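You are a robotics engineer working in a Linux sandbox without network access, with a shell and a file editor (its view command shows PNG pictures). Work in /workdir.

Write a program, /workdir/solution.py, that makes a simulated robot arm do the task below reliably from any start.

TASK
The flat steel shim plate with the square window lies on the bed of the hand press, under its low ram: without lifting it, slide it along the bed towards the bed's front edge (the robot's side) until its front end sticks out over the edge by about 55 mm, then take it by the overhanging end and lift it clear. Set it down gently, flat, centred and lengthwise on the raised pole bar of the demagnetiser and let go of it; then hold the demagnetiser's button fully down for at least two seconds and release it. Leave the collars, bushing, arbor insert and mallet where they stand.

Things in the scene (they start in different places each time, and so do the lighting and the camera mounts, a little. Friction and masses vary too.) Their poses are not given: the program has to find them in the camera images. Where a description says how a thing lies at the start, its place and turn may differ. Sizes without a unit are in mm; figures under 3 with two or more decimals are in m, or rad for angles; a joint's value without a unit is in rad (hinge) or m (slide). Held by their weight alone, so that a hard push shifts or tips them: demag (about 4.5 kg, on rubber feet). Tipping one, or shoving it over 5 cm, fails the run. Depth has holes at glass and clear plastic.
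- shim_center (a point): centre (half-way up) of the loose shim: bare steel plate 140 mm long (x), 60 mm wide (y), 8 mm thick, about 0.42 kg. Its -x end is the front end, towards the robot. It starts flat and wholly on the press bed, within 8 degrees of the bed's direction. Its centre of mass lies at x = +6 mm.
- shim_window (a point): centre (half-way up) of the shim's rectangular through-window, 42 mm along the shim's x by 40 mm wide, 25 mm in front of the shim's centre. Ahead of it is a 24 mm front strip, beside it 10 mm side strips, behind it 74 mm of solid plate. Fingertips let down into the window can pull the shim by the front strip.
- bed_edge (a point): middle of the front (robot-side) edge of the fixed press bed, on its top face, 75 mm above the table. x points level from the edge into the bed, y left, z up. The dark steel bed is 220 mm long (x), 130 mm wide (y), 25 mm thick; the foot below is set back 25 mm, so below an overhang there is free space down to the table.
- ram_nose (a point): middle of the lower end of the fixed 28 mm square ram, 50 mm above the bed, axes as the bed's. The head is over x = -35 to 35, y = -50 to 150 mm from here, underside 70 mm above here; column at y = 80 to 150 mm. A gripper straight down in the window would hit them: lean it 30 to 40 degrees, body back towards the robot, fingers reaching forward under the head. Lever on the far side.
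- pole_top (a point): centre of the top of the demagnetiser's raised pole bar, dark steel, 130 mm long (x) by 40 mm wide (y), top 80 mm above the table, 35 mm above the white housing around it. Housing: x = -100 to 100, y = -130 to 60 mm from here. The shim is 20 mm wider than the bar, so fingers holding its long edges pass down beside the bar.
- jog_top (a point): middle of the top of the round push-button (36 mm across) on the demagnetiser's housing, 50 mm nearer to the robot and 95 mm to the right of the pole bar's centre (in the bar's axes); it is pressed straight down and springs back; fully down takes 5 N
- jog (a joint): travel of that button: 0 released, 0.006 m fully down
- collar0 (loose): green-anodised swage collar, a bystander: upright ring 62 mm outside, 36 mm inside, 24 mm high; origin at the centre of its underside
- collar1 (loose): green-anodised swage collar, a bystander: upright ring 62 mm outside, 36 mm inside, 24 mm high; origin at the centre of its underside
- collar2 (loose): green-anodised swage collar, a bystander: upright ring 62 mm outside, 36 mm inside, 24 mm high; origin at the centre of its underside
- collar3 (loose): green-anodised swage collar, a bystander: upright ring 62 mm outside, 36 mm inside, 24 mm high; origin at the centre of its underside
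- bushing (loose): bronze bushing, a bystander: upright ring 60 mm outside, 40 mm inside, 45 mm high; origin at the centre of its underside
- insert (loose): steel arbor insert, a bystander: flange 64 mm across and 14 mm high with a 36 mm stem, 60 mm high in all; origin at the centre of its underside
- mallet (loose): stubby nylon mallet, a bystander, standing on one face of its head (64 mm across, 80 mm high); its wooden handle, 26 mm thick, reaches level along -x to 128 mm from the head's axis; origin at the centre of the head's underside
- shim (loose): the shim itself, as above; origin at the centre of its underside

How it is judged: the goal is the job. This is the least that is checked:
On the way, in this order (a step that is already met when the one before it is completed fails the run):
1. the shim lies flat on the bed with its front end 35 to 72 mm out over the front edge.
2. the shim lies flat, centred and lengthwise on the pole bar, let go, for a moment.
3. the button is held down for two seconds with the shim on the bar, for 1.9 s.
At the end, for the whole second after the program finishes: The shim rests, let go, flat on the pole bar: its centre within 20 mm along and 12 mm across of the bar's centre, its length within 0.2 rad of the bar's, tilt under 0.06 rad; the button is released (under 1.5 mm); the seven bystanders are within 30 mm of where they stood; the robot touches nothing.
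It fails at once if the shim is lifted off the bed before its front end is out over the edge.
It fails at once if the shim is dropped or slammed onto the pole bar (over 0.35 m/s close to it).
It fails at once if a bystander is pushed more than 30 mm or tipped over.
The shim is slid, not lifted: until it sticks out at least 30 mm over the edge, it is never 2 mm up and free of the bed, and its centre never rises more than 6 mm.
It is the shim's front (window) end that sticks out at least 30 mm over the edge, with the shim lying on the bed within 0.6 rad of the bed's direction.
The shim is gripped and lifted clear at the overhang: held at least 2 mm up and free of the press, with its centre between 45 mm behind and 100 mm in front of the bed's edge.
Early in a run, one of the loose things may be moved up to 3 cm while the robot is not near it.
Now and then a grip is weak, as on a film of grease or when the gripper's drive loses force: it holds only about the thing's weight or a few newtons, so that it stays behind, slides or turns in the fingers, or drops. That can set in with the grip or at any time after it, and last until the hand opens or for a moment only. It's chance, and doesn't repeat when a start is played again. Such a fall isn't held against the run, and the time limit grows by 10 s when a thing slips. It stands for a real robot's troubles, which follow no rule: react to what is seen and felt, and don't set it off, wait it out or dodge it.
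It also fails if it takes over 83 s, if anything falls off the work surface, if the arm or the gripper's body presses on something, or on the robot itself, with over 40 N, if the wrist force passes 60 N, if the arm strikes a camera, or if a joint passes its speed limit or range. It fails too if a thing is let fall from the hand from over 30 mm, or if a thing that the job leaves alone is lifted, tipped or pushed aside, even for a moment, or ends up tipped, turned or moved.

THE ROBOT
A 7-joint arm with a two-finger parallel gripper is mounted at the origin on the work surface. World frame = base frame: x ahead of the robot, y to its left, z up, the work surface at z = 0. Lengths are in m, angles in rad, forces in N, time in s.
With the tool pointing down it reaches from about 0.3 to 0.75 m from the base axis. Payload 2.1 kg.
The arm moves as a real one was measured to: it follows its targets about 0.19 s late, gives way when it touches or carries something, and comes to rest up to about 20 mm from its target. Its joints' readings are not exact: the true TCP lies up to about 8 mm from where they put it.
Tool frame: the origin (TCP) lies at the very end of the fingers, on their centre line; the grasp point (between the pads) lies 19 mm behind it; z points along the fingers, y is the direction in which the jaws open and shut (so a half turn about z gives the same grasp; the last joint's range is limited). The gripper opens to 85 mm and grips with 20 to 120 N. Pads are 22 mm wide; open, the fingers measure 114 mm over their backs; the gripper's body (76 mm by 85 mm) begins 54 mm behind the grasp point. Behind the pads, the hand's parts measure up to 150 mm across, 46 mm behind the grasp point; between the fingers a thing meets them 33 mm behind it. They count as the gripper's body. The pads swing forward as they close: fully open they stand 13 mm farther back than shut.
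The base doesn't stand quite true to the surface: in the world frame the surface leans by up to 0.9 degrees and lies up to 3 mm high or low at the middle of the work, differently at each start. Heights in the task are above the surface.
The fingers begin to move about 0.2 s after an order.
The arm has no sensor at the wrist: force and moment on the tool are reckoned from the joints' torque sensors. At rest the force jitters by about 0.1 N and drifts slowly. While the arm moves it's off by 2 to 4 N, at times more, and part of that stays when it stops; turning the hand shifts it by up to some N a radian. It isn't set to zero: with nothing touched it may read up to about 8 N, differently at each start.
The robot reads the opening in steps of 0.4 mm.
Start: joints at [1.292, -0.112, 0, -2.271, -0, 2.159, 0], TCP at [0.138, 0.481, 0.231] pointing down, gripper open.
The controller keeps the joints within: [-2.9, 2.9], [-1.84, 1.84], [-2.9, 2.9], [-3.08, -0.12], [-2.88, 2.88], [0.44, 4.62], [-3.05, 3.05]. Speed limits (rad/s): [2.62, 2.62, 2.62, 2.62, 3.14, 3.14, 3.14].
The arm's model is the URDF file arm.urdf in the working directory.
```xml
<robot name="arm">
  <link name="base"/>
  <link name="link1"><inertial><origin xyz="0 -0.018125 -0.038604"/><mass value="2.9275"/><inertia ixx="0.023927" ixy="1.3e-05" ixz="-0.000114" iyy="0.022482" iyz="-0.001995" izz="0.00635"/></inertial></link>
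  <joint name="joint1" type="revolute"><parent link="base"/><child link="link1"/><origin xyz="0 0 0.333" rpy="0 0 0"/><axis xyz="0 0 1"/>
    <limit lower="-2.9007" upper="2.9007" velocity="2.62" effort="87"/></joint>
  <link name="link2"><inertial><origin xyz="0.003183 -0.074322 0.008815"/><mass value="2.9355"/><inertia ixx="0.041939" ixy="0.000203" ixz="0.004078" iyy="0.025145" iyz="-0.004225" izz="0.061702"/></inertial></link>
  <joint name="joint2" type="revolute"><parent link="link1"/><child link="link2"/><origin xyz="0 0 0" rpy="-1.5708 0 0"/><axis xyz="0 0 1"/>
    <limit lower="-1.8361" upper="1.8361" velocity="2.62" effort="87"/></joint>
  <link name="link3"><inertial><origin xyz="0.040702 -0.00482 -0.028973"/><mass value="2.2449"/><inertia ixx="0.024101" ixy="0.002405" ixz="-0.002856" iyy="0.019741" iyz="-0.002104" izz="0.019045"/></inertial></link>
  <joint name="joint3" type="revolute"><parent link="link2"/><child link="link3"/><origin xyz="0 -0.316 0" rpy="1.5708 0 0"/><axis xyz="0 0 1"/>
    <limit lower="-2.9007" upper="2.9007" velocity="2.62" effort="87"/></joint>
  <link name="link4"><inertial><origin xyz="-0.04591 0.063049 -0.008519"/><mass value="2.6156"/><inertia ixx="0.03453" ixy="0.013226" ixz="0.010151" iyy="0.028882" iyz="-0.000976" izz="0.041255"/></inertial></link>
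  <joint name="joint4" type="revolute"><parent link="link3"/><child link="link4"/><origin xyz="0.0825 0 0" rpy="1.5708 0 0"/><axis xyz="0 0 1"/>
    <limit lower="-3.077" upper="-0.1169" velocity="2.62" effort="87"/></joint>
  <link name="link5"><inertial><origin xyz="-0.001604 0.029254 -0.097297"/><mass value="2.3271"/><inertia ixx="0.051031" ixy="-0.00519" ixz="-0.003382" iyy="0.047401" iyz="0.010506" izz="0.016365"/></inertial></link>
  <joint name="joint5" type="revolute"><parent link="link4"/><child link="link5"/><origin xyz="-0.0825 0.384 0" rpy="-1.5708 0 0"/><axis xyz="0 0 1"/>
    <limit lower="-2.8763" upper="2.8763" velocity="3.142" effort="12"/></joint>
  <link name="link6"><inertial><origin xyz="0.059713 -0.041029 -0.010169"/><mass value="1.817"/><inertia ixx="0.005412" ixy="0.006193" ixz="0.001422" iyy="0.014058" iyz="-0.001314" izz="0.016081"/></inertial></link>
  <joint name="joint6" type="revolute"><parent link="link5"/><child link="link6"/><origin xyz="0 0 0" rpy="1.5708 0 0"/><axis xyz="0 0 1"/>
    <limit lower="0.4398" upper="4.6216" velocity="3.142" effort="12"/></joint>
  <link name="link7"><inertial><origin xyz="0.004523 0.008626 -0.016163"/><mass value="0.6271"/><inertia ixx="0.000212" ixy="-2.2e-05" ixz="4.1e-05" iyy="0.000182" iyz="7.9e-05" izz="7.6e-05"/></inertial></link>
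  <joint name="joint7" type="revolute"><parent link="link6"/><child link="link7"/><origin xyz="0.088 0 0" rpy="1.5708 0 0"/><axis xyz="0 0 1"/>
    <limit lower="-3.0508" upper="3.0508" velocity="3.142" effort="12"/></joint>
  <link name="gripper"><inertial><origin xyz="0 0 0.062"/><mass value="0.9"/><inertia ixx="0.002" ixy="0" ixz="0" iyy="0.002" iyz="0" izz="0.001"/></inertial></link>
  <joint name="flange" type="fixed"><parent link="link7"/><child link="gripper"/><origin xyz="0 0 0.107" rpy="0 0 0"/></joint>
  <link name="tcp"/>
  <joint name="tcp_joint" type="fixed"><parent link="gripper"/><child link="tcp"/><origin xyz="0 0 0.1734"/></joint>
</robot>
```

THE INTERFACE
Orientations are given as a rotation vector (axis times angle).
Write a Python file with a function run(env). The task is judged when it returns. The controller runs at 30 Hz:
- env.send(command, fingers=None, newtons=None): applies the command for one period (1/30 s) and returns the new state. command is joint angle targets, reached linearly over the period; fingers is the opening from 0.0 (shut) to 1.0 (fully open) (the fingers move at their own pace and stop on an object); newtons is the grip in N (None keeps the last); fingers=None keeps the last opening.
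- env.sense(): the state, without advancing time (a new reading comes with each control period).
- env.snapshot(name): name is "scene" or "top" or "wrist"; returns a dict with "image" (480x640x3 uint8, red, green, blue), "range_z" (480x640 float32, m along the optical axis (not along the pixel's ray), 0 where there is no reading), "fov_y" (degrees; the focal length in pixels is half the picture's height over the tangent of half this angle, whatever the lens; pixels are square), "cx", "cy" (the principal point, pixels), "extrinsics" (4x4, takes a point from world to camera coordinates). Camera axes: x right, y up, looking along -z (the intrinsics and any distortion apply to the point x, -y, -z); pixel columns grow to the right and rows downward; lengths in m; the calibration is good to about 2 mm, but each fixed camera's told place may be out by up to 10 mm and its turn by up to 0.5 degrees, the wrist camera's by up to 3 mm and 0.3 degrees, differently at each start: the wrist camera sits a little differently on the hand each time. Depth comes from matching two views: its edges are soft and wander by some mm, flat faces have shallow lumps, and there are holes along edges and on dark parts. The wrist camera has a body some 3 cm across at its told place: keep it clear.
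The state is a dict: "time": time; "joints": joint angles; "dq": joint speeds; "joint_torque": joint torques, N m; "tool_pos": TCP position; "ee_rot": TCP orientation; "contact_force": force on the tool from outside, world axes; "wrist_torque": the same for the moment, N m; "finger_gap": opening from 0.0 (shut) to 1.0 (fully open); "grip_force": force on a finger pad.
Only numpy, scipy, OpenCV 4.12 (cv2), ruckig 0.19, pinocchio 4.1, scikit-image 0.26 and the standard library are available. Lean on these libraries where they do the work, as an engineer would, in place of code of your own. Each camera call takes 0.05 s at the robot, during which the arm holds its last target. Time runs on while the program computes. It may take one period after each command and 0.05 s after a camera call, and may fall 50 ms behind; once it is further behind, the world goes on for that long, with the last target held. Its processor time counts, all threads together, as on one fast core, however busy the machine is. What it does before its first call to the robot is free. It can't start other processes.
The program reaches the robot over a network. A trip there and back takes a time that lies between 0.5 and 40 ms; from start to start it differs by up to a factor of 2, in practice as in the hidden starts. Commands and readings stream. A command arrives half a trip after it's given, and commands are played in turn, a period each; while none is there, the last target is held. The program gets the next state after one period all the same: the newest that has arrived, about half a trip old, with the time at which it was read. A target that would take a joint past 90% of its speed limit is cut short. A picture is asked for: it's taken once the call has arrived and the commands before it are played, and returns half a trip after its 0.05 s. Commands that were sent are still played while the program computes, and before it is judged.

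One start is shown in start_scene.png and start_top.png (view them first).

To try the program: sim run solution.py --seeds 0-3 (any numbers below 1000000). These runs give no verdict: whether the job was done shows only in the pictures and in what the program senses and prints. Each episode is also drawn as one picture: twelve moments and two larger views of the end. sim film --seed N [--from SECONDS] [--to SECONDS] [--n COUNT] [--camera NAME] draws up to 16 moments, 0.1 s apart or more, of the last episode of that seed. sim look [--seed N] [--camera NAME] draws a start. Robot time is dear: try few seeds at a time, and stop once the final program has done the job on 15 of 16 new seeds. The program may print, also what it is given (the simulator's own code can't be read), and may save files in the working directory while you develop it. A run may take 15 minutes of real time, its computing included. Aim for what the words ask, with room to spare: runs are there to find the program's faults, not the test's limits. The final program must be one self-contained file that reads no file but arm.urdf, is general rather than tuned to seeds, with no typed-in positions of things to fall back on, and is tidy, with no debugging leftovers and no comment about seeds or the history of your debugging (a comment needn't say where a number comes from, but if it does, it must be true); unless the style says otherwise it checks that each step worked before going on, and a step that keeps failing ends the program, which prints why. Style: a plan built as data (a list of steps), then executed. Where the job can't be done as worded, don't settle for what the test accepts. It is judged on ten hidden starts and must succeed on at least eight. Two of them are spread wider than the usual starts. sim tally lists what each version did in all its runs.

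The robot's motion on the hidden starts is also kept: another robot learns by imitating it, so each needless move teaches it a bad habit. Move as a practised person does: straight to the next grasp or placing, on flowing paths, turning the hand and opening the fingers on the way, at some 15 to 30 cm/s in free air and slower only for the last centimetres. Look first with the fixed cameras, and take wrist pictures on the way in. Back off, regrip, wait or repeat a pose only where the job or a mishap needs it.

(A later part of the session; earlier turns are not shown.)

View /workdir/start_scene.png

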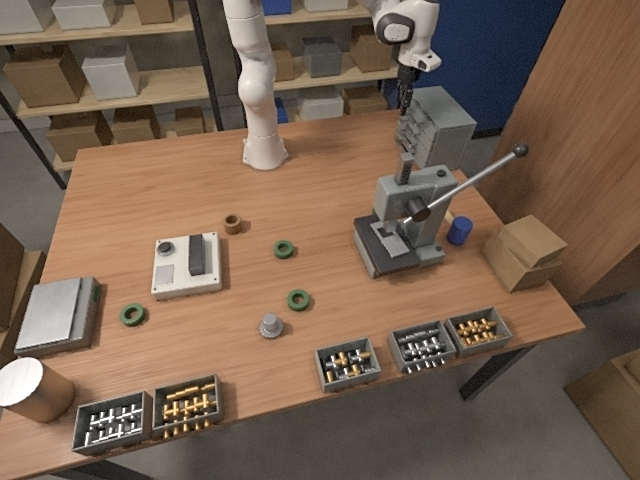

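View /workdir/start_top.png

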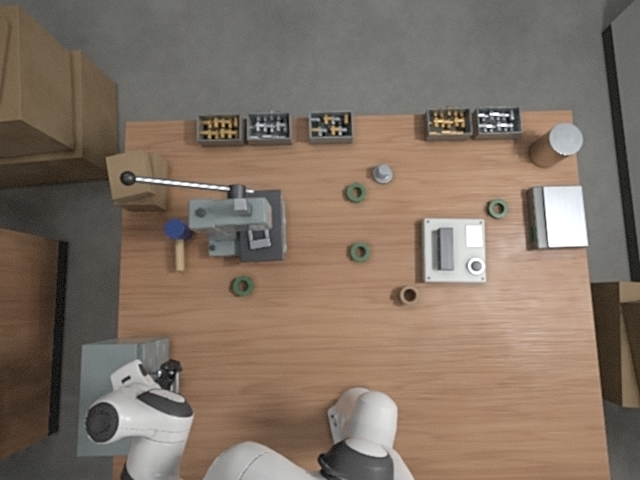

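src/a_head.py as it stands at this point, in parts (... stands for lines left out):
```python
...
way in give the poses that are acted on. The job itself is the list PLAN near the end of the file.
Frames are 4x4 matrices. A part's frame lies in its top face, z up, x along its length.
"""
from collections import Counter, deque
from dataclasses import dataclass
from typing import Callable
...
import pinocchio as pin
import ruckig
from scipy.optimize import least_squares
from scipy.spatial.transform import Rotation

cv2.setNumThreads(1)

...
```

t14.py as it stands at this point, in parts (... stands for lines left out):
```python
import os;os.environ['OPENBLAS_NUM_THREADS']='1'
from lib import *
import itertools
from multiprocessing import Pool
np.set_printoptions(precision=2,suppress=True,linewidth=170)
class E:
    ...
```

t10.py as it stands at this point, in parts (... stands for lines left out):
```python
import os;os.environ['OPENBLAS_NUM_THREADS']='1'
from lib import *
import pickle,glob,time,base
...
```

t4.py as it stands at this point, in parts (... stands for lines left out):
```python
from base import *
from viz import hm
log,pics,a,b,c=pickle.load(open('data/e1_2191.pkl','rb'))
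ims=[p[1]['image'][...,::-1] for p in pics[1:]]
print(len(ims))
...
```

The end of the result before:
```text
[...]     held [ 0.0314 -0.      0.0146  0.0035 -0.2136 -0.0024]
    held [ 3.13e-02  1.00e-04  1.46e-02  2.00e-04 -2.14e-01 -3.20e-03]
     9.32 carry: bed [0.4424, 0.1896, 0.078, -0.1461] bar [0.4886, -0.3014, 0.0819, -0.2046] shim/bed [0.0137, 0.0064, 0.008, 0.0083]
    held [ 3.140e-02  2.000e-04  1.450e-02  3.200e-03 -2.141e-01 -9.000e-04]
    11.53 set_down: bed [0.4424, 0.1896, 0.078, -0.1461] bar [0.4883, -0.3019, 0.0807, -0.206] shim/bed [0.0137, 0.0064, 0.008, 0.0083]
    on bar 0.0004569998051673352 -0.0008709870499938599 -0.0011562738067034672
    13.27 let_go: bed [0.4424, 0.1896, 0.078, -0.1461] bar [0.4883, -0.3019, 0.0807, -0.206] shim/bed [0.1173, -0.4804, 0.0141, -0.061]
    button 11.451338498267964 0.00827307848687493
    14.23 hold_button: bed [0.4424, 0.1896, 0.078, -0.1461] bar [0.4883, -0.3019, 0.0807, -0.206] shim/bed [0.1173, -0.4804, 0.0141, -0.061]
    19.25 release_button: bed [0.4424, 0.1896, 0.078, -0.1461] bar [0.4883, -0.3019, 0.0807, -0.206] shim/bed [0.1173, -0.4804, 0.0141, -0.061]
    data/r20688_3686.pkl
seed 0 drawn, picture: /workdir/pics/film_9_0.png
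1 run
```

```bash
cd /workdir; python show.py data/r20688_3686.pkl
```

View /workdir/pics/film_9_0.png

View /workdir/m.png

View /workdir/m2.png

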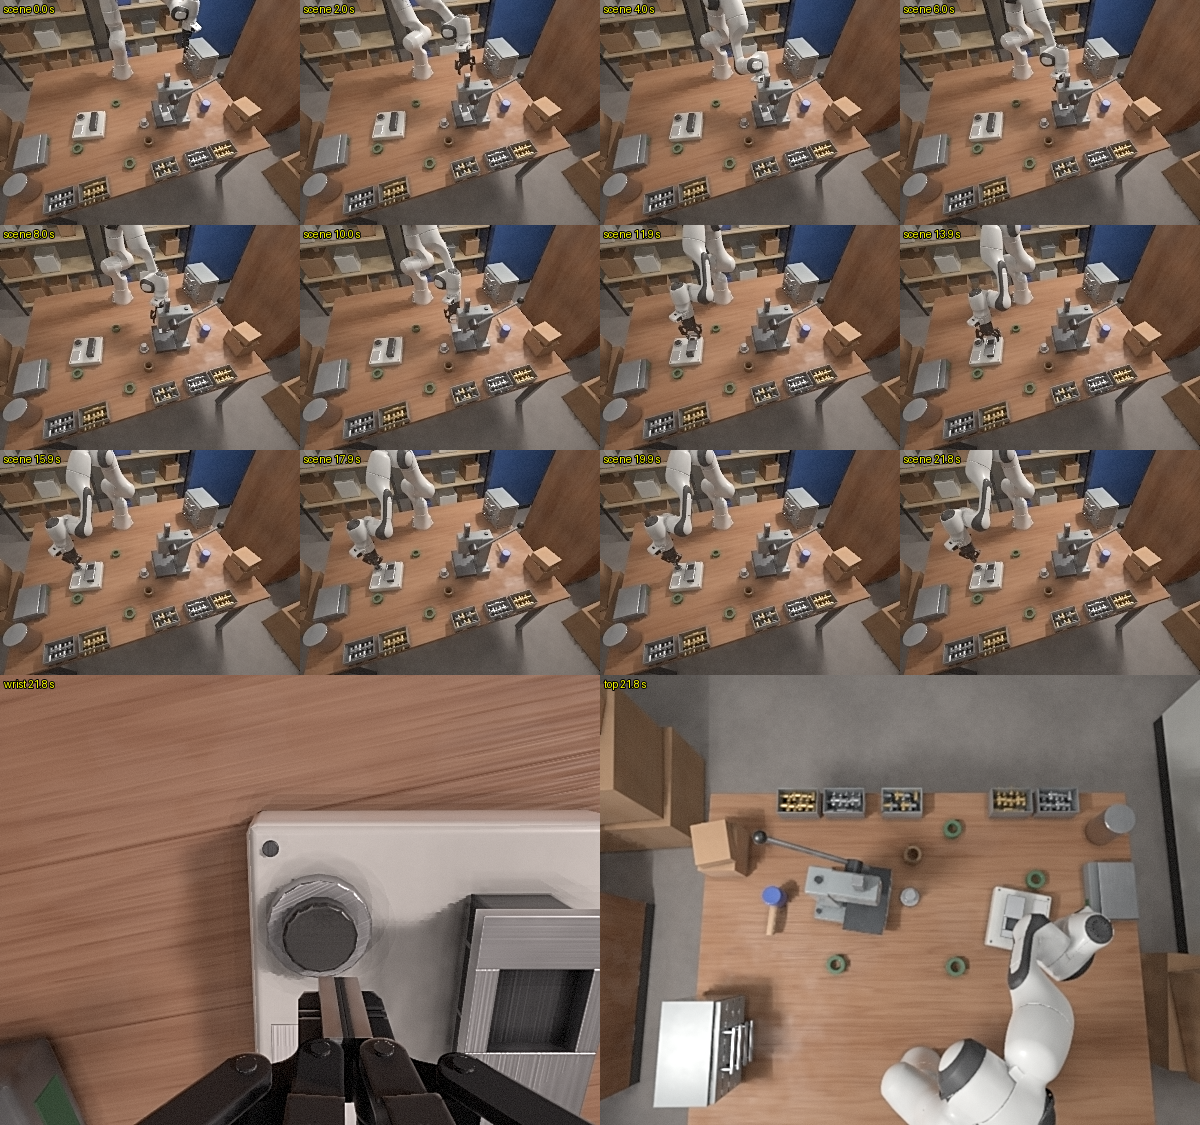

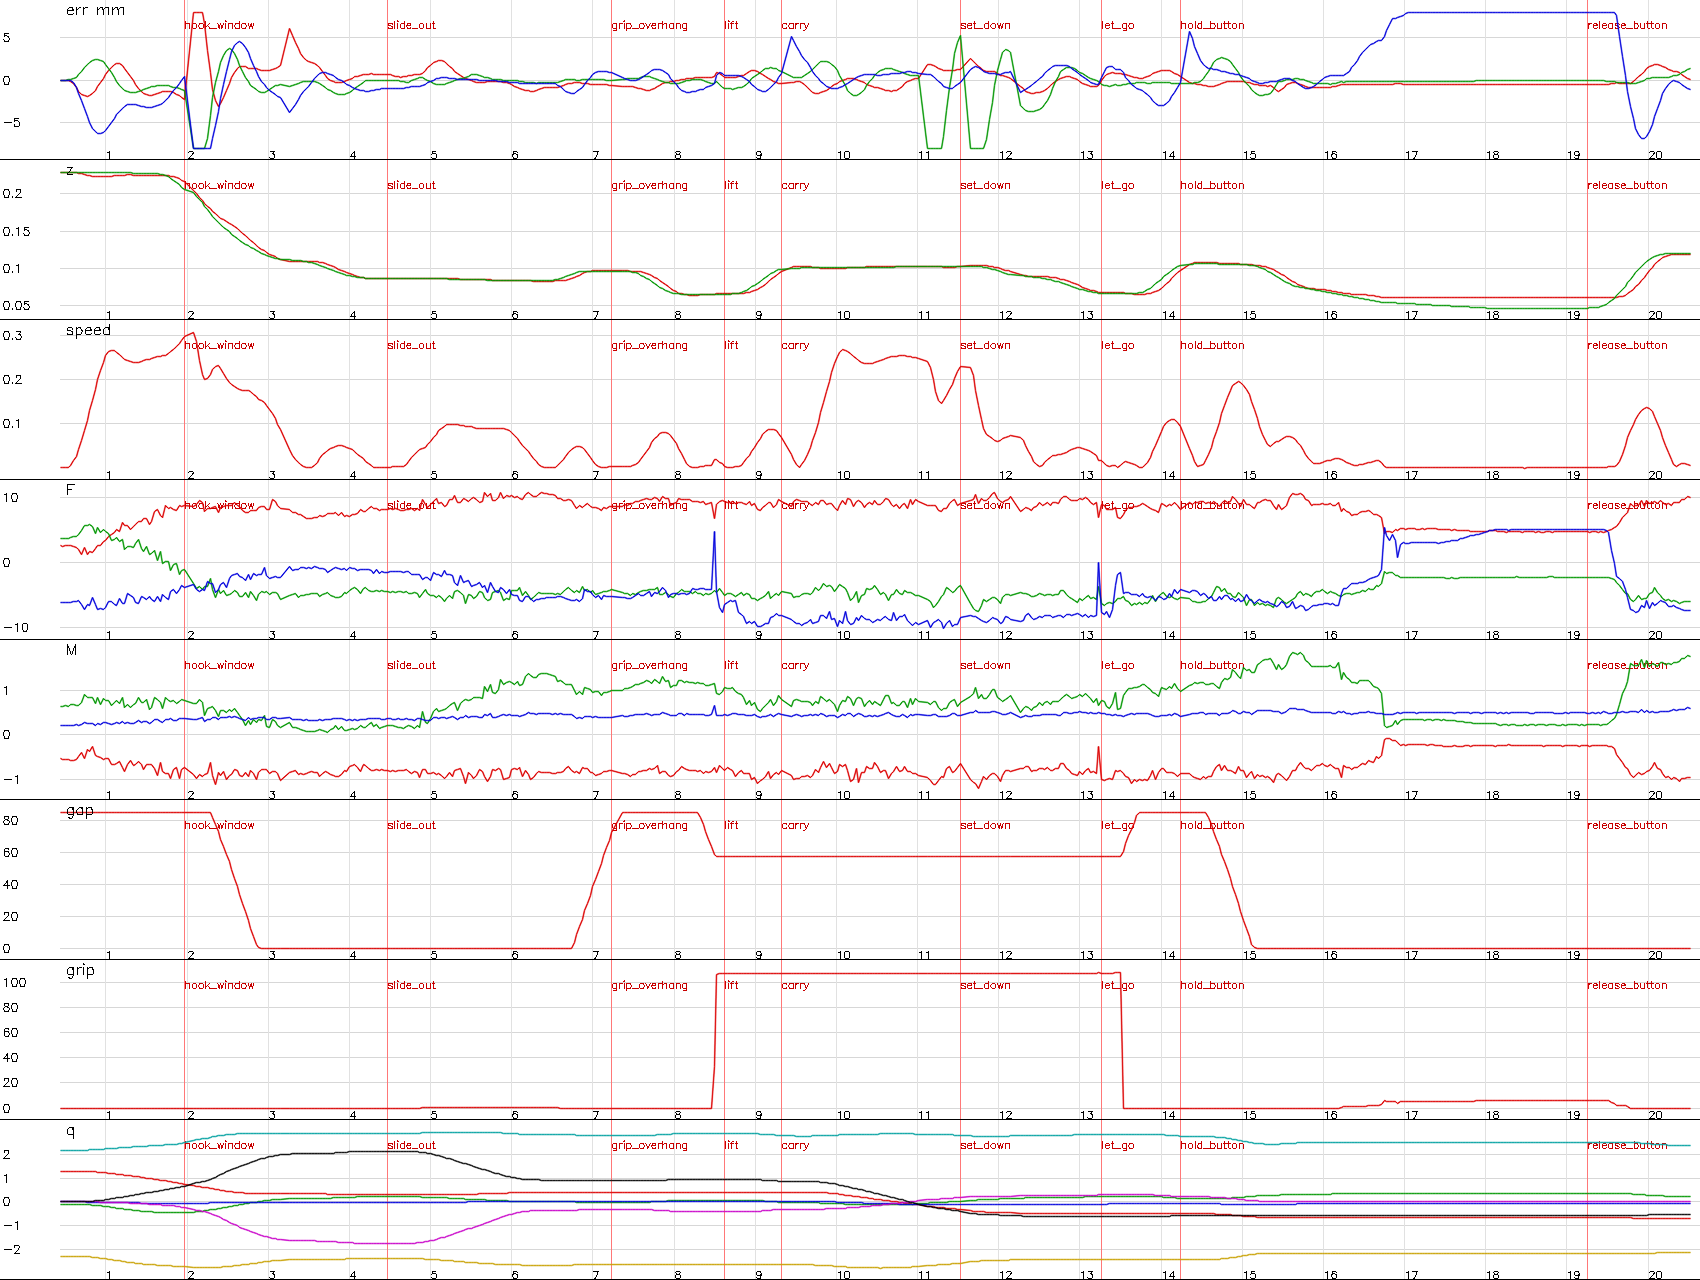

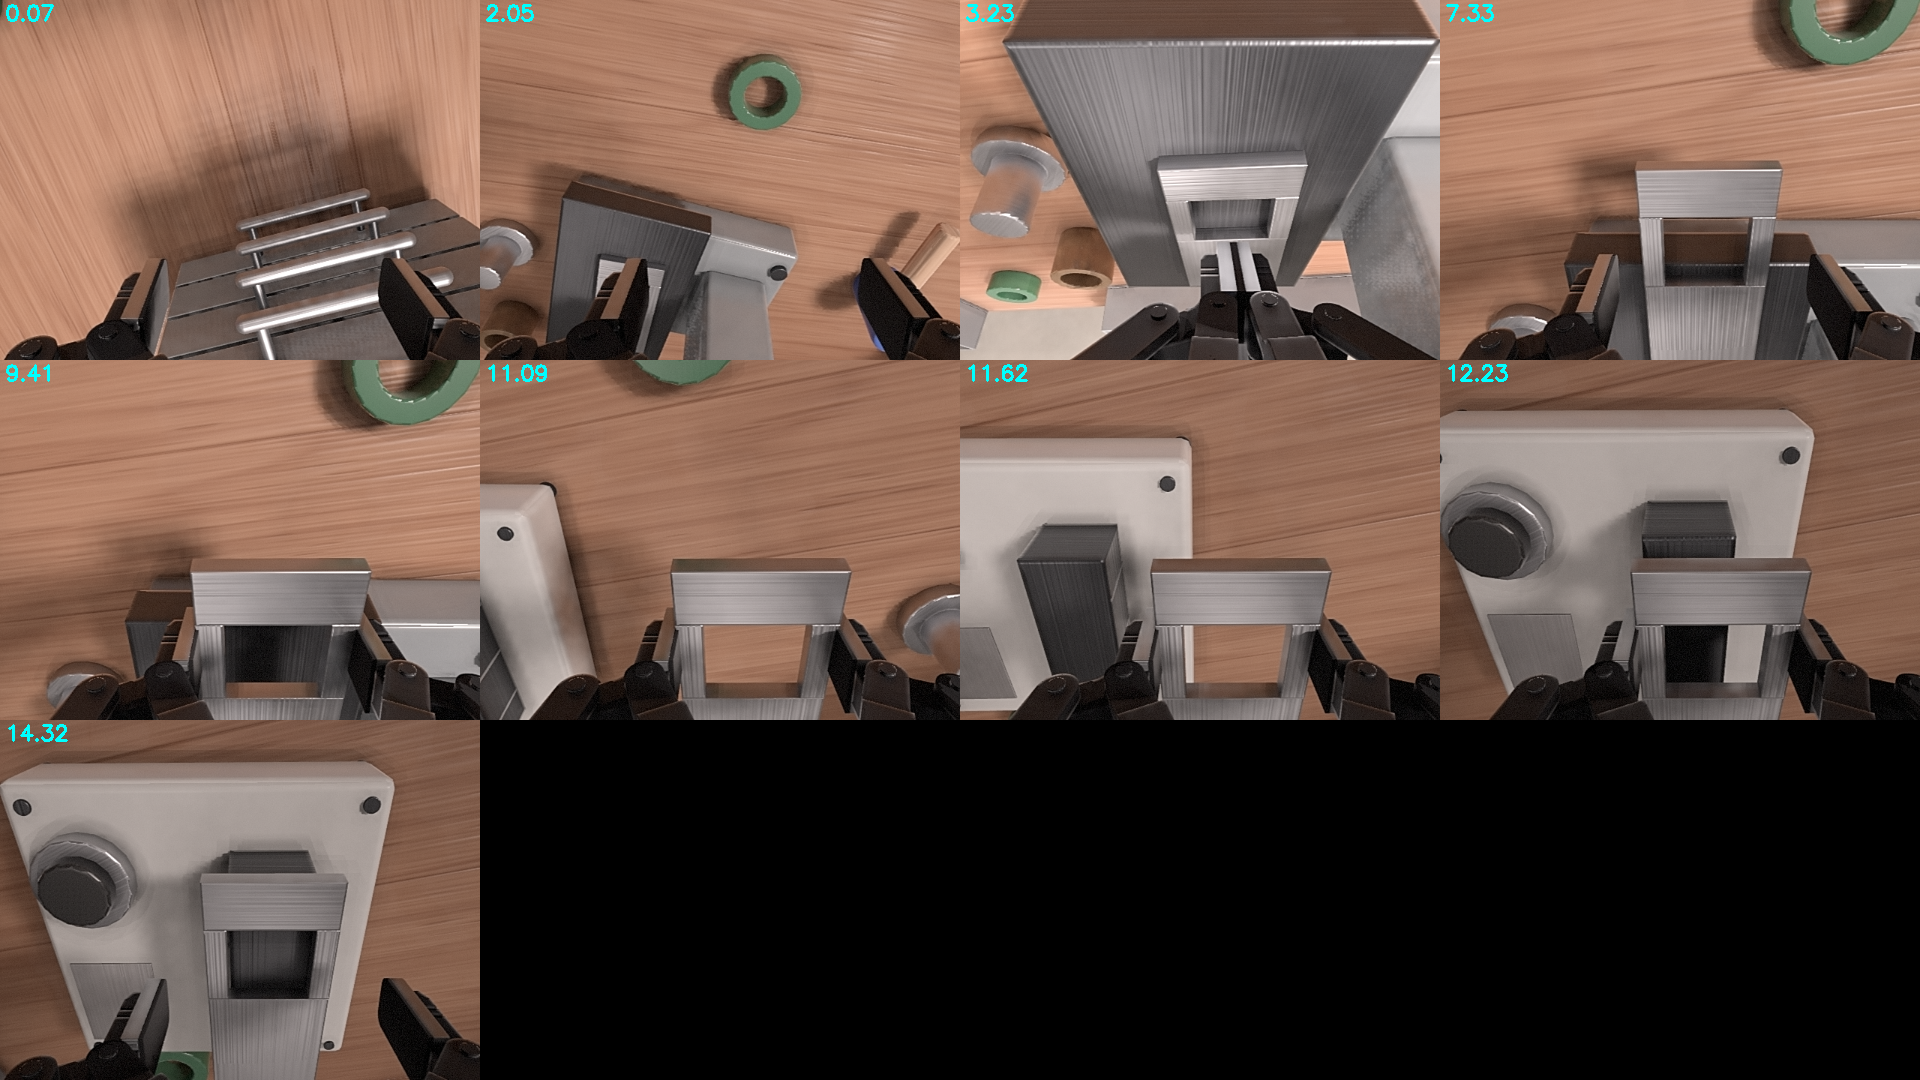

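```bash
cd /workdir; python - <<'E'
s=open('src/b_see.py').read()
s=s.replace('''SHIM_LENGTH, SHIM_WIDTH''','''class Disc(Face):
    """A round face that fills its box."""

    def distance(self, x, y):
        return np.hypot(x, y) - self.box[1]


SHIM_LENGTH, SHIM_WIDTH''',1)
s=s.replace('''BUTTON = frame(-0.050, -0.095, -0.012)  # its top, from the pole bar's top
BUTTON_TRAVEL = 0.006
''','''BUTTON, BUTTON_TRAVEL = Disc((-0.018, 0.018, -0.018, 0.018)), 0.006
BUTTON_FROM_BAR = frame(-0.050, -0.095, -0.012)
''')
s=s.replace('''    def locate(self, face, guess, reach=0.0, yaws=(0.0,)):
        """The pose of a face that lies about in the guess's plane, within reach; None if unseen."""''','''    def locate(self, face, guess, reach, yaws=(0.0,), least_area=0.0006):
        """The pose of a face that lies about in the guess's plane, within reach; None if unseen."""''')
s=s.replace('''        start = np.eye(4)
        if reach:
            cell = 0.003
            size = (round(radius / cell) + round(reach / cell)) * cell
            seen = raster(solid[:, :2], cell, size) - raster(clear[:, :2], cell, size)
            _, start = best_match(
                lambda yaw: cv2.matchTemplate(seen, face.template(yaw, cell, radius, rim), cv2.TM_CCORR),
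                yaws, cell)
''','''        size = (round(radius / cell) + round(reach / cell)) * cell
        seen = raster(solid[:, :2], cell, size) - raster(clear[:, :2], cell, size)
        _, start = best_match(
            lambda yaw: cv2.matchTemplate(seen, face.template(yaw, cell, radius, rim), cv2.TM_CCORR), yaws, cell)
''').replace("        rim = 0.012\n","        cell, rim = 0.003, 0.012\n")
s=s.replace('''        covered = np.count_nonzero(raster(points[on_face, :2], 0.004, radius)) * 0.004 ** 2
        if covered < 0.001 or on_face.sum() < 0.9 * inner.sum() or (side[outer] > 0).sum() < 0.8 * outer.sum():
            return None
''','''        area = raster(points[on_face, :2], cell, radius).sum() * cell ** 2
        if area < least_area or on_face.sum() < 0.9 * inner.sum() or (side[outer] > 0).sum() < 0.8 * outer.sum():
            return None
''')
s=s.replace('''    def fingertip_error(''','''    def flat_patches(self):
        """A frame on each connected flat patch of the picture that is no larger than the shim."""
        valid = self.depth > 0
        visited = ~valid
        for row in range(4, valid.shape[0] - 4, 5):
            for column in range(4, valid.shape[1] - 4, 5):
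                if visited[row, column]:
                    continue
                around = np.s_[row - 4:row + 5, column - 4:column + 5]
                points = self.grid[around][valid[around]]
                centre, normal, roughness = principal_plane(points)
                if len(points) < 60 or roughness > 0.0008 or normal[2] < 0.4:
                    continue
                for _ in range(3):
                    near = valid & (np.abs((self.grid - centre) @ normal) < 0.0025)
                    near[around] = valid[around]
                    labels = cv2.connectedComponents(near.astype(np.uint8), connectivity=4)[1]
                    patch = labels == labels[row, column]
                    points = self.grid[patch]
                    centre, normal, _ = principal_plane(points)
                visited |= patch
                if len(points) > 300 and np.linalg.norm(points.std(axis=0)) < SHIM_LENGTH / 2:
                    yield frame(*centre) @ sloped(*-normal[:2] / normal[2], 0)

    def find_shim(self):
        """The shim wherever and however it lies, provided its window is seen; None otherwise."""
        for patch in self.flat_patches():
            shim = self.locate(SHIM, patch, 0.06, np.radians(np.arange(0, 360, 8)), least_area=0.0025)
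            if shim is not None:
                shim = self.locate(SHIM, shim, 0.006)
            if shim is not None:
                clear = self.evidence(shim, SHIM.radius)[1]
                if np.count_nonzero(Face(SHIM.hole).distance(clear[:, 0], clear[:, 1]) < -0.004) > 60:
                    return shim
        return None

    def fingertip_error(''')
s=s.replace('''class View:''','''def principal_plane(points):
    """Centre, upward normal and roughness of a patch of points."""
    centre = points.mean(axis=0)
    spread, axes = np.linalg.eigh((points - centre).T @ (points - centre) / len(points))
    return centre, np.copysign(1, axes[2, 0]) * axes[:, 0], np.sqrt(abs(spread[0]))


class View:''')
open('src/b_see.py','w').write(s)
E
cat > src/d_job.py <<'E'

# ---------------------------------------------------------------- the job

OVERHANG, LEAST_OVERHANG = 0.055, 0.045
SHIM_WEIGHT, SHIM_BALANCE = 4.1, 0.006
PAD_HALF_WIDTH = 0.011
CARRY_LEAN = np.radians(12)
# From the TCP back along the fingers to the shim's middle plane: with free space below, and without.
DEEP_GRIP, SHALLOW_GRIP = 0.017, 0.007
CARRY_HEIGHT = 0.075  # of the shim above the bed and the pole bar, at the top of its arc
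CLEAR_HEIGHT = 0.19  # of the hand above the table, where even a dangling shim touches nothing


class Job:
    """The robot and what it knows of the scene."""

    def __init__(self, env):
        self.arm = Arm(env)
        self.overview = self.view = None  # the fixed camera's picture and the last wrist picture
        self.table = self.bed = self.bar = self.button = self.shim = None
        self.mount = None  # the wrist camera in the hand's frame
        self.correction = np.eye(4)  # from the wrist camera's told frame to its true one
        self.twist = 0.0  # the hand's turn from the bed's direction while it leans under the head
        self.grip = None  # the hand's pose for gripping the shim
        self.held = None  # the shim in the hand's frame
        self.lifted = False  # whether the shim has been taken from the press yet

    def look(self):
        self.view = View(self.arm.picture("wrist"), 2, self.correction)

    def see(self, name, face, reach, height_reach=0.02):
        """Update the pose of the bed, the bar or the button from the last wrist picture."""
        pose = self.view.locate(face, self.view.height_of(face, getattr(self, name), height_reach), reach)
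        if pose is not None:
            setattr(self, name, pose)
        return pose is not None

    def see_shim_on(self, support, centre, reach):
        """Update the pose of the shim, lying flat on a support about the given point."""
        guess = support @ frame(*centre, SHIM_THICKNESS)
        shim = self.view.locate(SHIM, guess, reach, np.radians(np.arange(-24, 25, 6)))
        if shim is None or tilt(support, shim) > 0.05:
            return False
        x, y, _, yaw = coordinates(relative(support, shim))[:4]
        self.shim = support @ frame(x, y, SHIM_THICKNESS, yaw)
        return True

    def shim_rests_on(self, support):
        return tilt(support, self.shim) < 0.05 and abs(relative(support, self.shim)[2, 3] - SHIM_THICKNESS) < 0.005

    def shim_is_placed(self):
        x, y, _, yaw = coordinates(relative(self.bar, self.shim))[:4]
        return self.shim_rests_on(self.bar) and abs(x) < 0.012 and abs(y) < 0.007 and abs(np.sin(yaw)) < 0.1

    def overhang(self):
        return -(relative(self.bed, self.shim) @ frame(-SHIM_LENGTH / 2))[0, 3]

    def fingers_on_shim(self):
        return self.arm.opening == 0 and abs(self.arm.gap - SHIM_WIDTH) < 0.006

    def open_fingers(self, gap):
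        self.arm.opening, self.arm.load, self.held = 1.0, 0.0, None
        require(self.arm.wait(1.5, until=lambda: self.arm.gap > gap), "the fingers do not open")

    def feel_hold(self):
        require(self.fingers_on_shim(), "the shim slipped out of the fingers")
        require(self.arm.state["grip_force"] > self.arm.GRIP / 2, "the grip has gone weak")

    def check_hold(self):
        """Take a wrist picture and make sure that the shim still sits in the fingers as it did."""
        self.feel_hold()
        self.look()
        hand = self.view.camera @ np.linalg.inv(self.mount)
        shim = self.view.locate(SHIM, hand @ self.held, 0.009)
        require(shim is not None and tilt(hand @ self.held, shim) < 0.06, "the shim slipped in the fingers")
        self.held = relative(hand, shim)

    def run_holding(self, lead):
        """Play the strokes, and look at the shim whenever the load jolts."""
        def jolted():
            self.feel_hold()
            return abs(self.arm.force_rise()) > 3.0

        while self.arm.run(lead, until=jolted):
            self.check_hold()


def survey(job):
    arm = job.arm
    wrist = View(arm.picture("wrist"), 1)
    told = relative(arm.hand, wrist.camera)
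    job.mount = frame(*-wrist.fingertip_error(arm.hand)) @ told
    job.correction = relative(told, job.mount)
    for camera in ("top", "scene"):
        job.overview = View(arm.picture(camera), 1)
        job.table = job.overview.table()
        job.bed = job.overview.find_fixture(job.table, [(BED, BED_HEIGHT), (HEAD, HEAD_HEIGHT)])
        job.bar = job.overview.find_fixture(job.table, [(BAR, BAR_HEIGHT), (HOUSING, HOUSING_HEIGHT)])
        if job.bed is not None and job.bar is not None:
            break
    require(job.bed is not None, "the press is not in view")
    require(job.bar is not None, "the demagnetiser is not in view")
    # Leaning in the arm's own plane would straighten the wrist, so the hand is kept turned out of it.
    x, y, _, yaw = coordinates(job.bed)[:4]
    bearing = np.arctan2(y, x) - yaw
    if abs(bearing) < 0.2:
        job.twist = bearing - np.copysign(0.2, bearing + 0.05)


def reach_press(job):
    arm, rough = job.arm, job.bed
    height = max(local(rough, arm.hand[:3, 3])[2], 0.08)
    arm.head_for(rough @ frame(-0.05, 0, height, job.twist, np.radians(18)))
    arm.run(lead=0.8)
    arm.head_for(rough @ frame(-0.005, 0, 0.07, job.twist, np.radians(28)), 0.15, 0.4)
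    for lead in (0.6, 0.3, 0.0):
        arm.run(lead)
        job.look()
        if job.see("bed", BED, 0.06) and job.see_shim_on(job.bed, (0.105, 0), 0.06):
            # The fixed camera's error at the press is much the same elsewhere on the table.
            error = frame(*(job.bed - rough)[:3, 3])
            job.table, job.bar = error @ job.table, error @ job.bar
            return
    raise StepFailed("the shim is not seen on the bed")


def tip_at(job, x, y, height, yaw, lean):
    """The hand's pose that puts the shut fingers' lowest edge at a point of the bed."""
    return job.bed @ frame(x, y, height, yaw, lean) @ frame(PAD_HALF_WIDTH)


def tip_on_bed(job):
    return (relative(job.bed, job.arm.hand) @ frame(-PAD_HALF_WIDTH))[:3, 3]


def over_window(job, height):
    """The fingertips just behind the front strip, leaning more the deeper it lies under the ram."""
    x, y = (relative(job.bed, job.shim) @ frame(SHIM.hole[0] + 0.011))[:2, 3]
    lean = np.radians(np.interp(x, (0.075, 0.100), (33, 40)))
    return tip_at(job, x - 0.3 * height, y, height, job.twist, lean)


def hook_window(job):
    arm = job.arm
    arm.opening = 0.0
    arm.head_for(over_window(job, 0.024), 0.15, 0.35, duration=1.2)
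    arm.run(lead=0.45)
    job.look()
    job.see("bed", BED, 0.012, 0.006)
    require(job.see_shim_on(job.bed, relative(job.bed, job.shim)[:2, 3], 0.036), "the shim is lost from view")
    if np.linalg.norm(over_window(job, 0.024)[:3, 3] - arm.goal[:3]) > 0.007:
        arm.head_for(over_window(job, 0.024), 0.1, 0.35)
        arm.run(lead=0.3)
    require(arm.wait(1.0, until=lambda: arm.gap < 0.010), "the fingers do not shut")
    arm.touch(over_window(job, 0.002), 5.0, 0.05, 0.12)
    arm.pressing = False
    require(tip_on_bed(job)[2] < 0.0055, "the fingertips did not get down into the window")


def slide_out(job):
    """Pull by the front strip, righting the hand as it leaves the head; then lift out and open."""
    arm = job.arm
    x, y = SHIM.hole[0] + SHIM_LENGTH / 2 - OVERHANG + 0.002, tip_on_bed(job)[1]
    unloaded = arm.steady_force()
    arm.head_for(tip_at(job, x, y, 0.003, 0, CARRY_LEAN), 0.09, 0.2)
    jammed = arm.run(0.1, until=lambda: np.linalg.norm(arm.state["contact_force"] - unloaded) > 25)
    require(not jammed, "the shim is jammed")
    arm.head_for(tip_at(job, x + 0.004, y, 0.016, 0, CARRY_LEAN), 0.08, 0.3)
    arm.wait(0.13)
    job.open_fingers(SHIM_WIDTH)
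    job.look()
    job.see("bed", BED, 0.012, 0.005)
    require(job.see_shim_on(job.bed, (SHIM_LENGTH / 2 - OVERHANG, y), 0.03), "the shim did not follow the fingers")
    require(job.overhang() > LEAST_OVERHANG, f"the shim sticks out only {job.overhang() * 1000:.0f} mm")
    job.grip = overhang_grip(job)


def grip_pose(shim, along, depth, yaw=0.0, lean=0.0):
    return shim @ frame(along, 0, -SHIM_THICKNESS / 2, yaw, lean) @ frame(z=-depth)


def overhang_grip(job):
    """Across the long edges, as near to the bed as keeps both pads off its front face."""
    x, _, _, yaw = coordinates(relative(job.bed, job.shim))[:4]
    clearance = 0.018 + 0.045 * abs(np.sin(yaw))
    return grip_pose(job.shim, -(x + clearance) / np.cos(yaw), DEEP_GRIP, lean=CARRY_LEAN)


def grip_shim(job):
    arm = job.arm
    arm.head_for(job.grip, 0.08, 0.3)
    require(not arm.run(0.1, until=lambda: arm.force_rise() > 8), "the fingers landed on something")
    arm.opening, arm.grip = 0.0, arm.GRIP
    arm.wait(0.2)
    arm.wait(1.0, until=lambda: arm.state["grip_force"] > 0.8 * arm.GRIP or arm.gap < SHIM_WIDTH - 0.01)
    job.held = relative(arm.hand, job.shim)
    job.feel_hold()


def lift(job):
    arm = job.arm
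    arm.load = SHIM_WEIGHT
    arm.head_for(frame(z=0.026) @ job.grip, 0.08, 0.25)
    arm.run(lead=0.25)
    job.check_hold()
    job.lifted = True


def over_bar(job, height):
    """The hand's pose that holds the shim level and lengthwise above the middle of the bar."""
    turn = 0.0 if job.held[0, 0] > 0 else np.pi
    return job.bar @ frame(z=SHIM_THICKNESS + height, yaw=turn) @ np.linalg.inv(job.held)


def carry(job):
    """Carry the shim in an arc that keeps off the press's head, and find the bar on the way."""
    arm = job.arm
    start, end = (coordinates(relative(job.bed, pose)) for pose in (frame(*arm.goal), over_bar(job, CARRY_HEIGHT)))
    if start[2] < -0.02:
        arm.head_for(job.bed @ frame(*start[:2], end[2] - 0.02, *start[3:]), 0.2, 0.5)
        job.run_holding(lead=0.4)
    top = (start + end) / 2
    top[2] = end[2]
    if start[1] > -0.15:
        top[1] = min(top[1], -0.15)
        top[0] = min(top[0], start[0] + 0.15 * (start[1] - top[1]))
    arm.head_for(job.bed @ frame(*top))
    job.run_holding(lead=0.55)
    job.check_hold()
    arm.head_for(over_bar(job, 0.045))
    for lead in (0.55, 0.25, 0.0):
        job.run_holding(lead)
        job.check_hold()
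        if job.see("bar", BAR, 0.06):
            return
    raise StepFailed("the pole bar is not seen")


def set_down(job):
    arm = job.arm
    arm.head_for(over_bar(job, 0.018), 0.1, 0.3)
    job.run_holding(lead=0.35)
    job.check_hold()
    job.see("bar", BAR, 0.012, 0.006)
    touched = arm.touch(over_bar(job, -0.003), 4.0, 0.05, 0.08) or arm.touch(over_bar(job, -0.008), 2.5, 0.015, 0.08)
    height = relative(job.bar, arm.hand @ job.held)[2, 3] - SHIM_THICKNESS
    require(touched and height < 0.005, "the shim did not come down on the bar")


def let_go(job):
    arm = job.arm
    job.open_fingers(SHIM_WIDTH + 0.006)
    arm.pressing = False
    arm.head_for(frame(z=0.045) @ arm.hand, 0.12, 0.4)
    arm.run(lead=0.35)
    job.look()
    require(job.see_shim_on(job.bar, (0, 0), 0.024) and job.shim_is_placed(), "the shim is not centred on the bar")


def reach_button(job):
    arm = job.arm
    job.button = job.bar @ BUTTON_FROM_BAR
    arm.head_for(job.button @ frame(z=0.04), 0.2, 0.5)
    arm.opening = 0.0
    if not job.see("button", BUTTON, 0.012, 0.006):
        arm.run(lead=0.3)
        job.look()
        require(job.see("button", BUTTON, 0.024, 0.008), "the button is not seen")
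    job.button = job.bar @ frame(*relative(job.bar, job.button)[:3, 3])
    arm.run(lead=0.5)
    arm.head_for(job.button @ frame(z=0.005), 0.08, 0.25)
    arm.run(lead=0.3)


def hold_button(job):
    """Push the button on to its stop and keep it there, with about twice the force that it needs."""
    arm = job.arm
    unloaded = arm.steady_force()[2]
    arm.head_for(job.button @ frame(z=-0.025), 0.025, 0.2)
    felt = arm.run(until=lambda: arm.state["contact_force"][2] - unloaded > 8)
    arm.stop_on_contact()
    require(felt, "the button was not felt")
    down_since = None
    for _ in range(round(6 / DT)):
        arm.tick()
        force, depth = arm.state["contact_force"][2] - unloaded, -local(job.button, arm.hand[:3, 3])[2]
        arm.goal[2] += 0.0003 * np.sign(force - np.clip(force, 11, 20))
        if force < 8 or abs(depth - BUTTON_TRAVEL) > 0.004:
            down_since = None
        elif down_since is None:
            down_since = arm.state["time"]
        elif arm.state["time"] - down_since > 2.3:
            return
    raise StepFailed(f"the button did not stay down ({force:.0f} N at {depth * 1000:.0f} mm)")


def release_button(job):
    arm = job.arm
    arm.head_for(job.button @ frame(z=0.05), 0.15, 0.4)
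    arm.wait(0.35)
    arm.pressing = False
    arm.run()
    job.look()
    pressed_at = job.button
    require(job.see("button", BUTTON, 0.012, 0.009) and relative(pressed_at, job.button)[2, 3] > -0.004,
            "the button is not seen to come back up")


# ---------------------------------------------------------------- mishaps

LAYING_GROUND = Face((-0.09, 0.20, -0.10, 0.10))  # the bare table needed around the hand's last pose
HAND_BOXES = [  # (centre, half size) of the open hand, mirrored in y, each drawn out a little upwards
    ((0, 0.046, 0.040), (0.014, 0.013, 0.034)),
    ((0, 0.040, 0.100), (0.024, 0.040, 0.050)),
    ((0, 0.000, 0.130), (0.046, 0.050, 0.060)),
    ((-0.084, 0, 0.160), (0.025, 0.040, 0.040)),
    ((0, 0.000, 0.280), (0.085, 0.085, 0.100)),
]


def laying_spot(job):
    """The nearest place in easy reach where a dangling shim can be laid on the bare table."""
    cell, table = 0.01, job.overview.table()
    points = local(table, job.overview.points)
    blocked = 1 - raster(points[np.abs(points[:, 2]) < 0.012, :2], cell, WORK_RADIUS)
    tall = raster(points[points[:, 2] > 0.10, :2], cell, WORK_RADIUS)
    blocked = np.maximum(blocked, cv2.dilate(tall, np.ones((11, 11), np.uint8)))
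    ticks = (np.arange(len(blocked)) - len(blocked) // 2) * cell
    spots = np.dstack(np.meshgrid(ticks, ticks, indexing="ij")) + job.table[:2, 3]
    here = coordinates(job.arm.hand)
    radius, bearing = np.linalg.norm(spots, axis=2), np.arctan2(spots[..., 1], spots[..., 0])
    usable = (radius > 0.34) & (radius < 0.68) & ((spots - job.bed[:2, 3]) @ job.bed[:2, 1] < -0.12)

    def score_at(yaw):
        ground = LAYING_GROUND.template(yaw, cell, LAYING_GROUND.radius, 0)
        cost = (0.02 * cv2.filter2D(blocked, -1, ground) + np.linalg.norm(spots - here[:2], axis=2)
                + 0.08 * abs(yaw - here[3]))
        return np.where(usable & (np.abs(yaw - bearing) < 1.7), -cost, -np.inf)

    return job.table @ best_match(score_at, np.radians(np.arange(-90, 91, 15)), cell)[1]


def put_down(job):
    """Stop, and if the shim is still in the fingers, lay it on the nearest support."""
    arm = job.arm
    arm.brake(0.2)
    arm.pressing = False
    if job.held is None or not job.fingers_on_shim():
        return

    def lost():
        return not job.fingers_on_shim()

    def near(pose):
        offset = (arm.hand - pose)[:3, 3]
        return np.linalg.norm(offset[:2]) < 0.055 and offset[2] < 0.055

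    rest = next((pose for pose in (over_bar(job, 0), job.grip) if near(pose)), None)
    if rest is None:
        rise = CLEAR_HEIGHT - local(job.table, arm.hand[:3, 3])[2]
        arm.head_for(frame(z=rise) @ arm.hand, 0.15, 0.4)
        if arm.run(0.2, until=lost):
            return
        rest = laying_spot(job)
        arm.head_for(rest @ frame(0.07, 0, CLEAR_HEIGHT, lean=np.radians(20)), 0.2, 0.4)
        if arm.run(0.4, until=lost):
            return
        arm.head_for(rest @ frame(0.07, 0, 0.095, lean=np.radians(20)), 0.12, 0.4)
        if arm.run(0.3, until=lost):
            return
    # With a light grip the shim swings level about the pads as its far end drags on the support.
    arm.grip = arm.LIGHT_GRIP
    unloaded = arm.steady_force()[2]
    arm.head_for(frame(z=max(arm.goal[2] - rest[2, 3], 0) / 2) @ rest, 0.08, 0.25)
    if not arm.run(0.4, until=lost):
        arm.head_for(rest, 0.04, 0.15)
        arm.run(until=lambda: lost() or arm.state["contact_force"][2] - unloaded > 20)


def free_hand(job):
    """Open the fingers, first drawing them out from under the press's head if need be."""
    arm = job.arm
    arm.brake(0.2 if arm.strokes else DT)
    x, y, z = local(job.bed, arm.hand[:3, 3])
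    if x > -0.005 and abs(y) < 0.15 or arm.gap < SHIM_WIDTH - 0.006 and z < 0.02:
        arm.head_for(frame(z=0.02) @ arm.hand, 0.1, 0.4)
        arm.run(lead=0.15)
    if x > -0.005 and abs(y) < 0.15:
        arm.head_for(job.bed @ frame(-0.02, y, max(z, 0.02) + 0.02, 0, CARRY_LEAN), 0.15, 0.4)
        arm.run()
    job.open_fingers(0.080)


def search(job):
    """Look for the shim from where the hand is, then from above, then along the way it was carried."""
    arm = job.arm
    here = coordinates(relative(job.table, arm.hand))
    lookouts = [job.table @ frame(*here[:2], CLEAR_HEIGHT + 0.02, here[3])]
    ends = [coordinates(relative(job.table, pose)) for pose in (job.bed @ frame(-0.06), job.bar @ frame(-0.06))]
    route = [job.table @ frame(*point[:2], CLEAR_HEIGHT + 0.05, point[3]) for point in np.linspace(*ends, 4)]
    lookouts += sorted(route, key=lambda pose: np.linalg.norm((pose - arm.hand)[:2, 3]))
    for lookout in [None] + lookouts:
        if lookout is not None:
            arm.head_for(lookout)
            arm.run()
        job.look()
        shim = job.view.find_shim()
        if shim is not None:
            job.shim = shim
            job.see("bed", BED, 0.012, 0.005)
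            return
    raise StepFailed("the shim is nowhere to be seen")


def free_grip(job):
    """The grip across the long edges, near the point of balance, that leaves the hand most room."""
    head = np.mgrid[0.075:0.146:0.014, -0.05:0.151:0.02, 0.12:0.32:0.02].reshape(3, -1).T
    points = job.view.points[::3]
    on_shim, from_hand = local(job.shim, points), local(job.arm.hand, points)
    beside = (Face(SHIM.box).distance(on_shim[:, 0], on_shim[:, 1]) > 0.005) & (from_hand[:, 2] < -0.01)
    points = np.vstack([points[beside & (np.linalg.norm(on_shim, axis=1) < 0.2)], local(np.linalg.inv(job.bed), head)])
    bearing = np.arctan2(job.shim[1, 3], job.shim[0, 3])

    def cost(choice):
        along, _, lean = choice
        hand = pose_for(*choice)
        around = local(hand, points)
        around[:, 1] = np.abs(around[:, 1])
        hits = sum(np.count_nonzero((np.abs(around - centre) < half).all(axis=1)) for centre, half in HAND_BOXES)
        turn = np.arccos(np.cos(coordinates(hand)[3] - bearing))
        return hits / 5 + 30 * abs(along) + abs(lean) + 4 * max(tilt(job.table, hand) - 0.3, 0) + 3 * max(turn - 1.2, 0)

    def pose_for(along, yaw, lean):
        depth = (SHALLOW_GRIP - PAD_HALF_WIDTH * abs(np.sin(lean)))
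        return grip_pose(job.shim, SHIM_BALANCE + along, depth, yaw, lean)

    choices = itertools.product(np.arange(-0.06, 0.051, 0.01), (0, np.pi), np.radians([-12, 0, 12, 24]))
    return pose_for(*min(choices, key=cost))


def choose_way_on(job):
    """Pick the part of the plan that fits how the shim now lies."""
    if job.shim_is_placed():
        return DEMAGNETISE
    if job.shim_rests_on(job.bed) and abs(coordinates(relative(job.bed, job.shim))[3]) < 0.45:
        if job.overhang() <= LEAST_OVERHANG:
            return [RISE] + SLIDE + TRANSFER + DEMAGNETISE
        job.grip = overhang_grip(job)
    else:
        require(job.lifted or not job.shim_rests_on(job.bed), "the shim lies askew on the bed")
        job.grip = free_grip(job)
    return [REACH_SHIM] + TRANSFER + DEMAGNETISE


def rise_over_shim(job):
    arm = job.arm
    rise = job.shim[2, 3] + 0.02 - arm.hand[2, 3]
    if rise > 0:
        arm.head_for(frame(z=rise) @ arm.hand, 0.12, 0.4)
        arm.run(lead=0.15)


def reach_shim(job):
    """Bring the open fingers over the chosen grip, and correct it from a picture taken on the way."""
    arm = job.arm
    offset = coordinates(relative(job.grip, arm.hand))
    if abs(offset[0]) < 0.012 and abs(offset[1]) < 0.006 and offset[2] < 0.05 and np.abs(offset[3:]).max() < 0.1:
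        return
    rise_over_shim(job)
    above = job.grip @ frame(z=0.035)
    if np.linalg.norm((above - arm.hand)[:2, 3]) > 0.04 or abs(offset[3]) > 0.3:
        arm.head_for(frame(z=max(job.table[2, 3] + 0.13 - above[2, 3], 0)) @ above)
        arm.run(lead=0.4)
    arm.head_for(above, 0.15, 0.4)
    arm.run(lead=0.25)
    job.look()
    shim = job.view.locate(SHIM, job.shim, 0.012)
    require(shim is not None, "the shim is lost from view")
    job.grip, job.shim = shim @ relative(job.shim, job.grip), shim


# ---------------------------------------------------------------- the plan

@dataclass(frozen=True)
class Step:
    """The action raises StepFailed if its check fails. It may return the steps to go on with."""
    name: str
    action: Callable
    repeat: bool = False  # on failure, try the step again in place of going through RECOVER


RISE = Step("rise over the shim", rise_over_shim)
REACH_SHIM = Step("reach for the shim", reach_shim)
APPROACH = [Step("find the press and the demagnetiser", survey, repeat=True),
            Step("reach the press", reach_press)]
SLIDE = [Step("let the fingertips into the window", hook_window),
         Step("slide the shim out", slide_out)]
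TRANSFER = [Step("grip the shim", grip_shim),
            Step("lift the shim", lift),
            Step("carry the shim", carry),
            Step("set the shim on the bar", set_down),
            Step("let go", let_go)]
DEMAGNETISE = [Step("reach the button", reach_button),
               Step("hold the button down", hold_button),
               Step("release the button", release_button, repeat=True)]
RECOVER = [Step("put the shim down", put_down),
           Step("free the hand", free_hand),
           Step("look for the shim", search),
           Step("choose how to go on", choose_way_on)]
PLAN = APPROACH + SLIDE + TRANSFER + DEMAGNETISE
ATTEMPTS = 4


def run(env):
    job, steps, failures = Job(env), deque(PLAN), Counter()
    while steps:
        step = steps.popleft()
        try:
            steps.extend(step.action(job) or ())
        except StepFailed as failure:
            print(f"{job.arm.state['time']:.1f} s: could not {step.name}: {failure}")
            failures[step] += 1
            if failures[step] == ATTEMPTS:
                job.arm.brake(0.2)
                print(f"Giving up: this step has failed {ATTEMPTS} times.")
                return
            steps = deque([step, *steps] if step.repeat else RECOVER)
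    print(f"Done after {job.arm.state['time']:.1f} s.")
E
python - <<'E'
s=open('src/a_head.py').read()
s=s.replace("from collections import","import itertools\nfrom collections import").replace("from scipy.spatial.transform import Rotation\n","")
open('src/a_head.py','w').write(s)
s=open('src/c_move.py').read()
s=s.replace("    GRIP = 100.0","    GRIP, LIGHT_GRIP = 100.0, 20.0")
s=s.replace('''    def solve(''','''    def force_rise(self):
        """How much more the hand is pushed up now than over the last few readings."""
        return self.state["contact_force"][2] - self.steady_force()[2]

    def solve(''')
s=s.replace('''    def picture(''','''    def stop_on_contact(self):
        self.pressing = True
        self.brake()

    def touch(self, pose, newtons, speed, acceleration):
        """Head for a pose; stop early, and return True, if something pushes the hand up."""
        def pushed():
            return self.force_rise() > newtons

        self.head_for(pose, speed, acceleration)
        touched = self.run(until=pushed) or self.wait(self.LAG * DT, until=pushed)
        if touched:
            self.stop_on_contact()
        return touched

    def picture(''')
open('src/c_move.py','w').write(s)
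s=open('show.py').read()
s=s.replace("from plot","from scipy.spatial.transform import Rotation;from plot");open('show.py','w').write(s)
E
cat > src/z_dev.py <<'E'

import pickle as _pk, os as _os, time as _tm, traceback as _tb
_run = run
_L = dict(ticks=[], pics=[], marks=[], know=[])
class _Env:
    def __init__(s, e): s.e = e; s.job = None
    def sense(s): return s.e.sense()
    def send(s, c, f=None, n=None):
        if s.job is not None: f, n = _fault(s.job, f, n)
        st = s.e.send(c, f, n)
        if s.job is not None: _L['ticks'].append((np.array(c), st, s.job.arm.aim.copy(), f))
        return st
    def snapshot(s, n):
        p = s.e.snapshot(n); _L['pics'].append((n, p, s.e.sense())); return p
def _fault(job, f, n): return f, n
def _wrap(step):
    act = step.action
    def action(job):
        job.arm.env.job = job
        _L['marks'].append((job.arm.state['time'], act.__name__))
        try: return act(job)
        finally:
            _L['know'].append((act.__name__, job.arm.state['time'], {k: getattr(job, k) for k in ('table', 'bed', 'bar', 'shim', 'held', 'mount', 'correction', 'grip', 'button')}))
            C = lambda x: (coordinates(x) * [1e3, 1e3, 1e3, 57.3, 57.3, 57.3]).round(1).tolist()
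            k = act.__name__
            if k == 'hook_window': print('  bed', C(job.bed), 'shim', C(relative(job.bed, job.shim))[:4], 'tip', (tip_on_bed(job) * 1e3).round(1), 'twist', round(job.twist, 2))
            if k == 'slide_out': print('  overhang', round(job.overhang() * 1e3, 1), C(relative(job.bed, job.shim))[:4])
            if k == 'let_go': print('  bar', C(job.bar), 'shim', C(relative(job.bar, job.shim))[:4])
            if k == 'hold_button': print('  button', C(relative(job.bar, job.button))[:3], 'tcp', C(relative(job.button, job.arm.hand))[:3])
            if k == 'choose_way_on': print('  shim', C(job.shim), 'grip', C(relative(job.shim, job.grip)) if job.grip is not None else None)
    object.__setattr__(step, 'action', action)
for _s in PLAN + RECOVER + [RISE, REACH_SHIM]: _wrap(_s)
def run(env):
    try: _run(_Env(env))
    except Exception: print(_tb.format_exc())
    fn = f'data/r{int(_tm.time()) % 100000}_{_os.getpid()}.pkl'; print(fn); _pk.dump(_L, open(fn, 'wb'))
E
sh build.sh
cat > t15.py <<'E'
import os;os.environ['OPENBLAS_NUM_THREADS']='1'
from solution import *
import pickle,time
np.set_printoptions(precision=4,suppress=True,linewidth=150)
log,pics,a,b,c=pickle.load(open('data/e1_2191.pkl','rb'))
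L=pickle.load(open('data/r20688_3686.pkl','rb'))
for n,s,st in pics+L['pics']:
    if n!='wrist':continue
    v=View(s,2);t=time.time();n=len(list(v.flat_patches()));t1=time.time();r=v.find_shim();print(round(st['time'],2),n,None if r is None else coordinates(r),round(t1-t,2),round(time.time()-t1,2))
E
python t15.py
```

```text
2.29 13 [0.5584 0.3232 0.0889 0.1042 0.0031 0.002 ] 0.1 0.2
2.7 16 None 0.09 0.74
3.95 13 None 0.07 0.61
5.89 20 [ 0.553   0.3239  0.086   0.1045 -0.0056  0.0039] 0.11 0.37
7.83 24 [ 0.5528  0.3235  0.0855  0.1115 -0.0078  0.0018] 0.12 0.35
18.92 11 None 0.1 0.7
20.67 17 None 0.1 0.82
22.57 12 None 0.07 0.54
23.98 11 None 0.08 0.52
25.93 15 None 0.09 0.73
27.88 14 None 0.1 0.73
30.12 19 None 0.09 1.16
32.97 22 None 0.11 1.03
0.07 5 None 0.07 0.28
2.05 11 None 0.08 0.51
3.23 28 [ 0.5662  0.1826  0.0888 -0.0846 -0.0007  0.0048] 0.15 0.44
7.33 19 [ 0.4589  0.1947  0.0894 -0.1397  0.0081  0.0043] 0.11 0.2
9.41 18 [ 0.4575  0.1959  0.1209 -0.1387 -0.0024  0.0043] 0.12 0.26
11.09 16 [ 0.4796 -0.1155  0.1258 -0.181  -0.0015  0.0083] 0.1 0.29
11.62 17 [ 0.4881 -0.2208  0.1258 -0.1909 -0.002   0.0111] 0.11 0.3
12.23 24 [ 0.4906 -0.2905  0.1173 -0.1995  0.0048 -0.0028] 0.14 0.6
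14.32 22 [ 0.4906 -0.3019  0.0905 -0.2058  0.0009 -0.0095] 0.13 0.57
```

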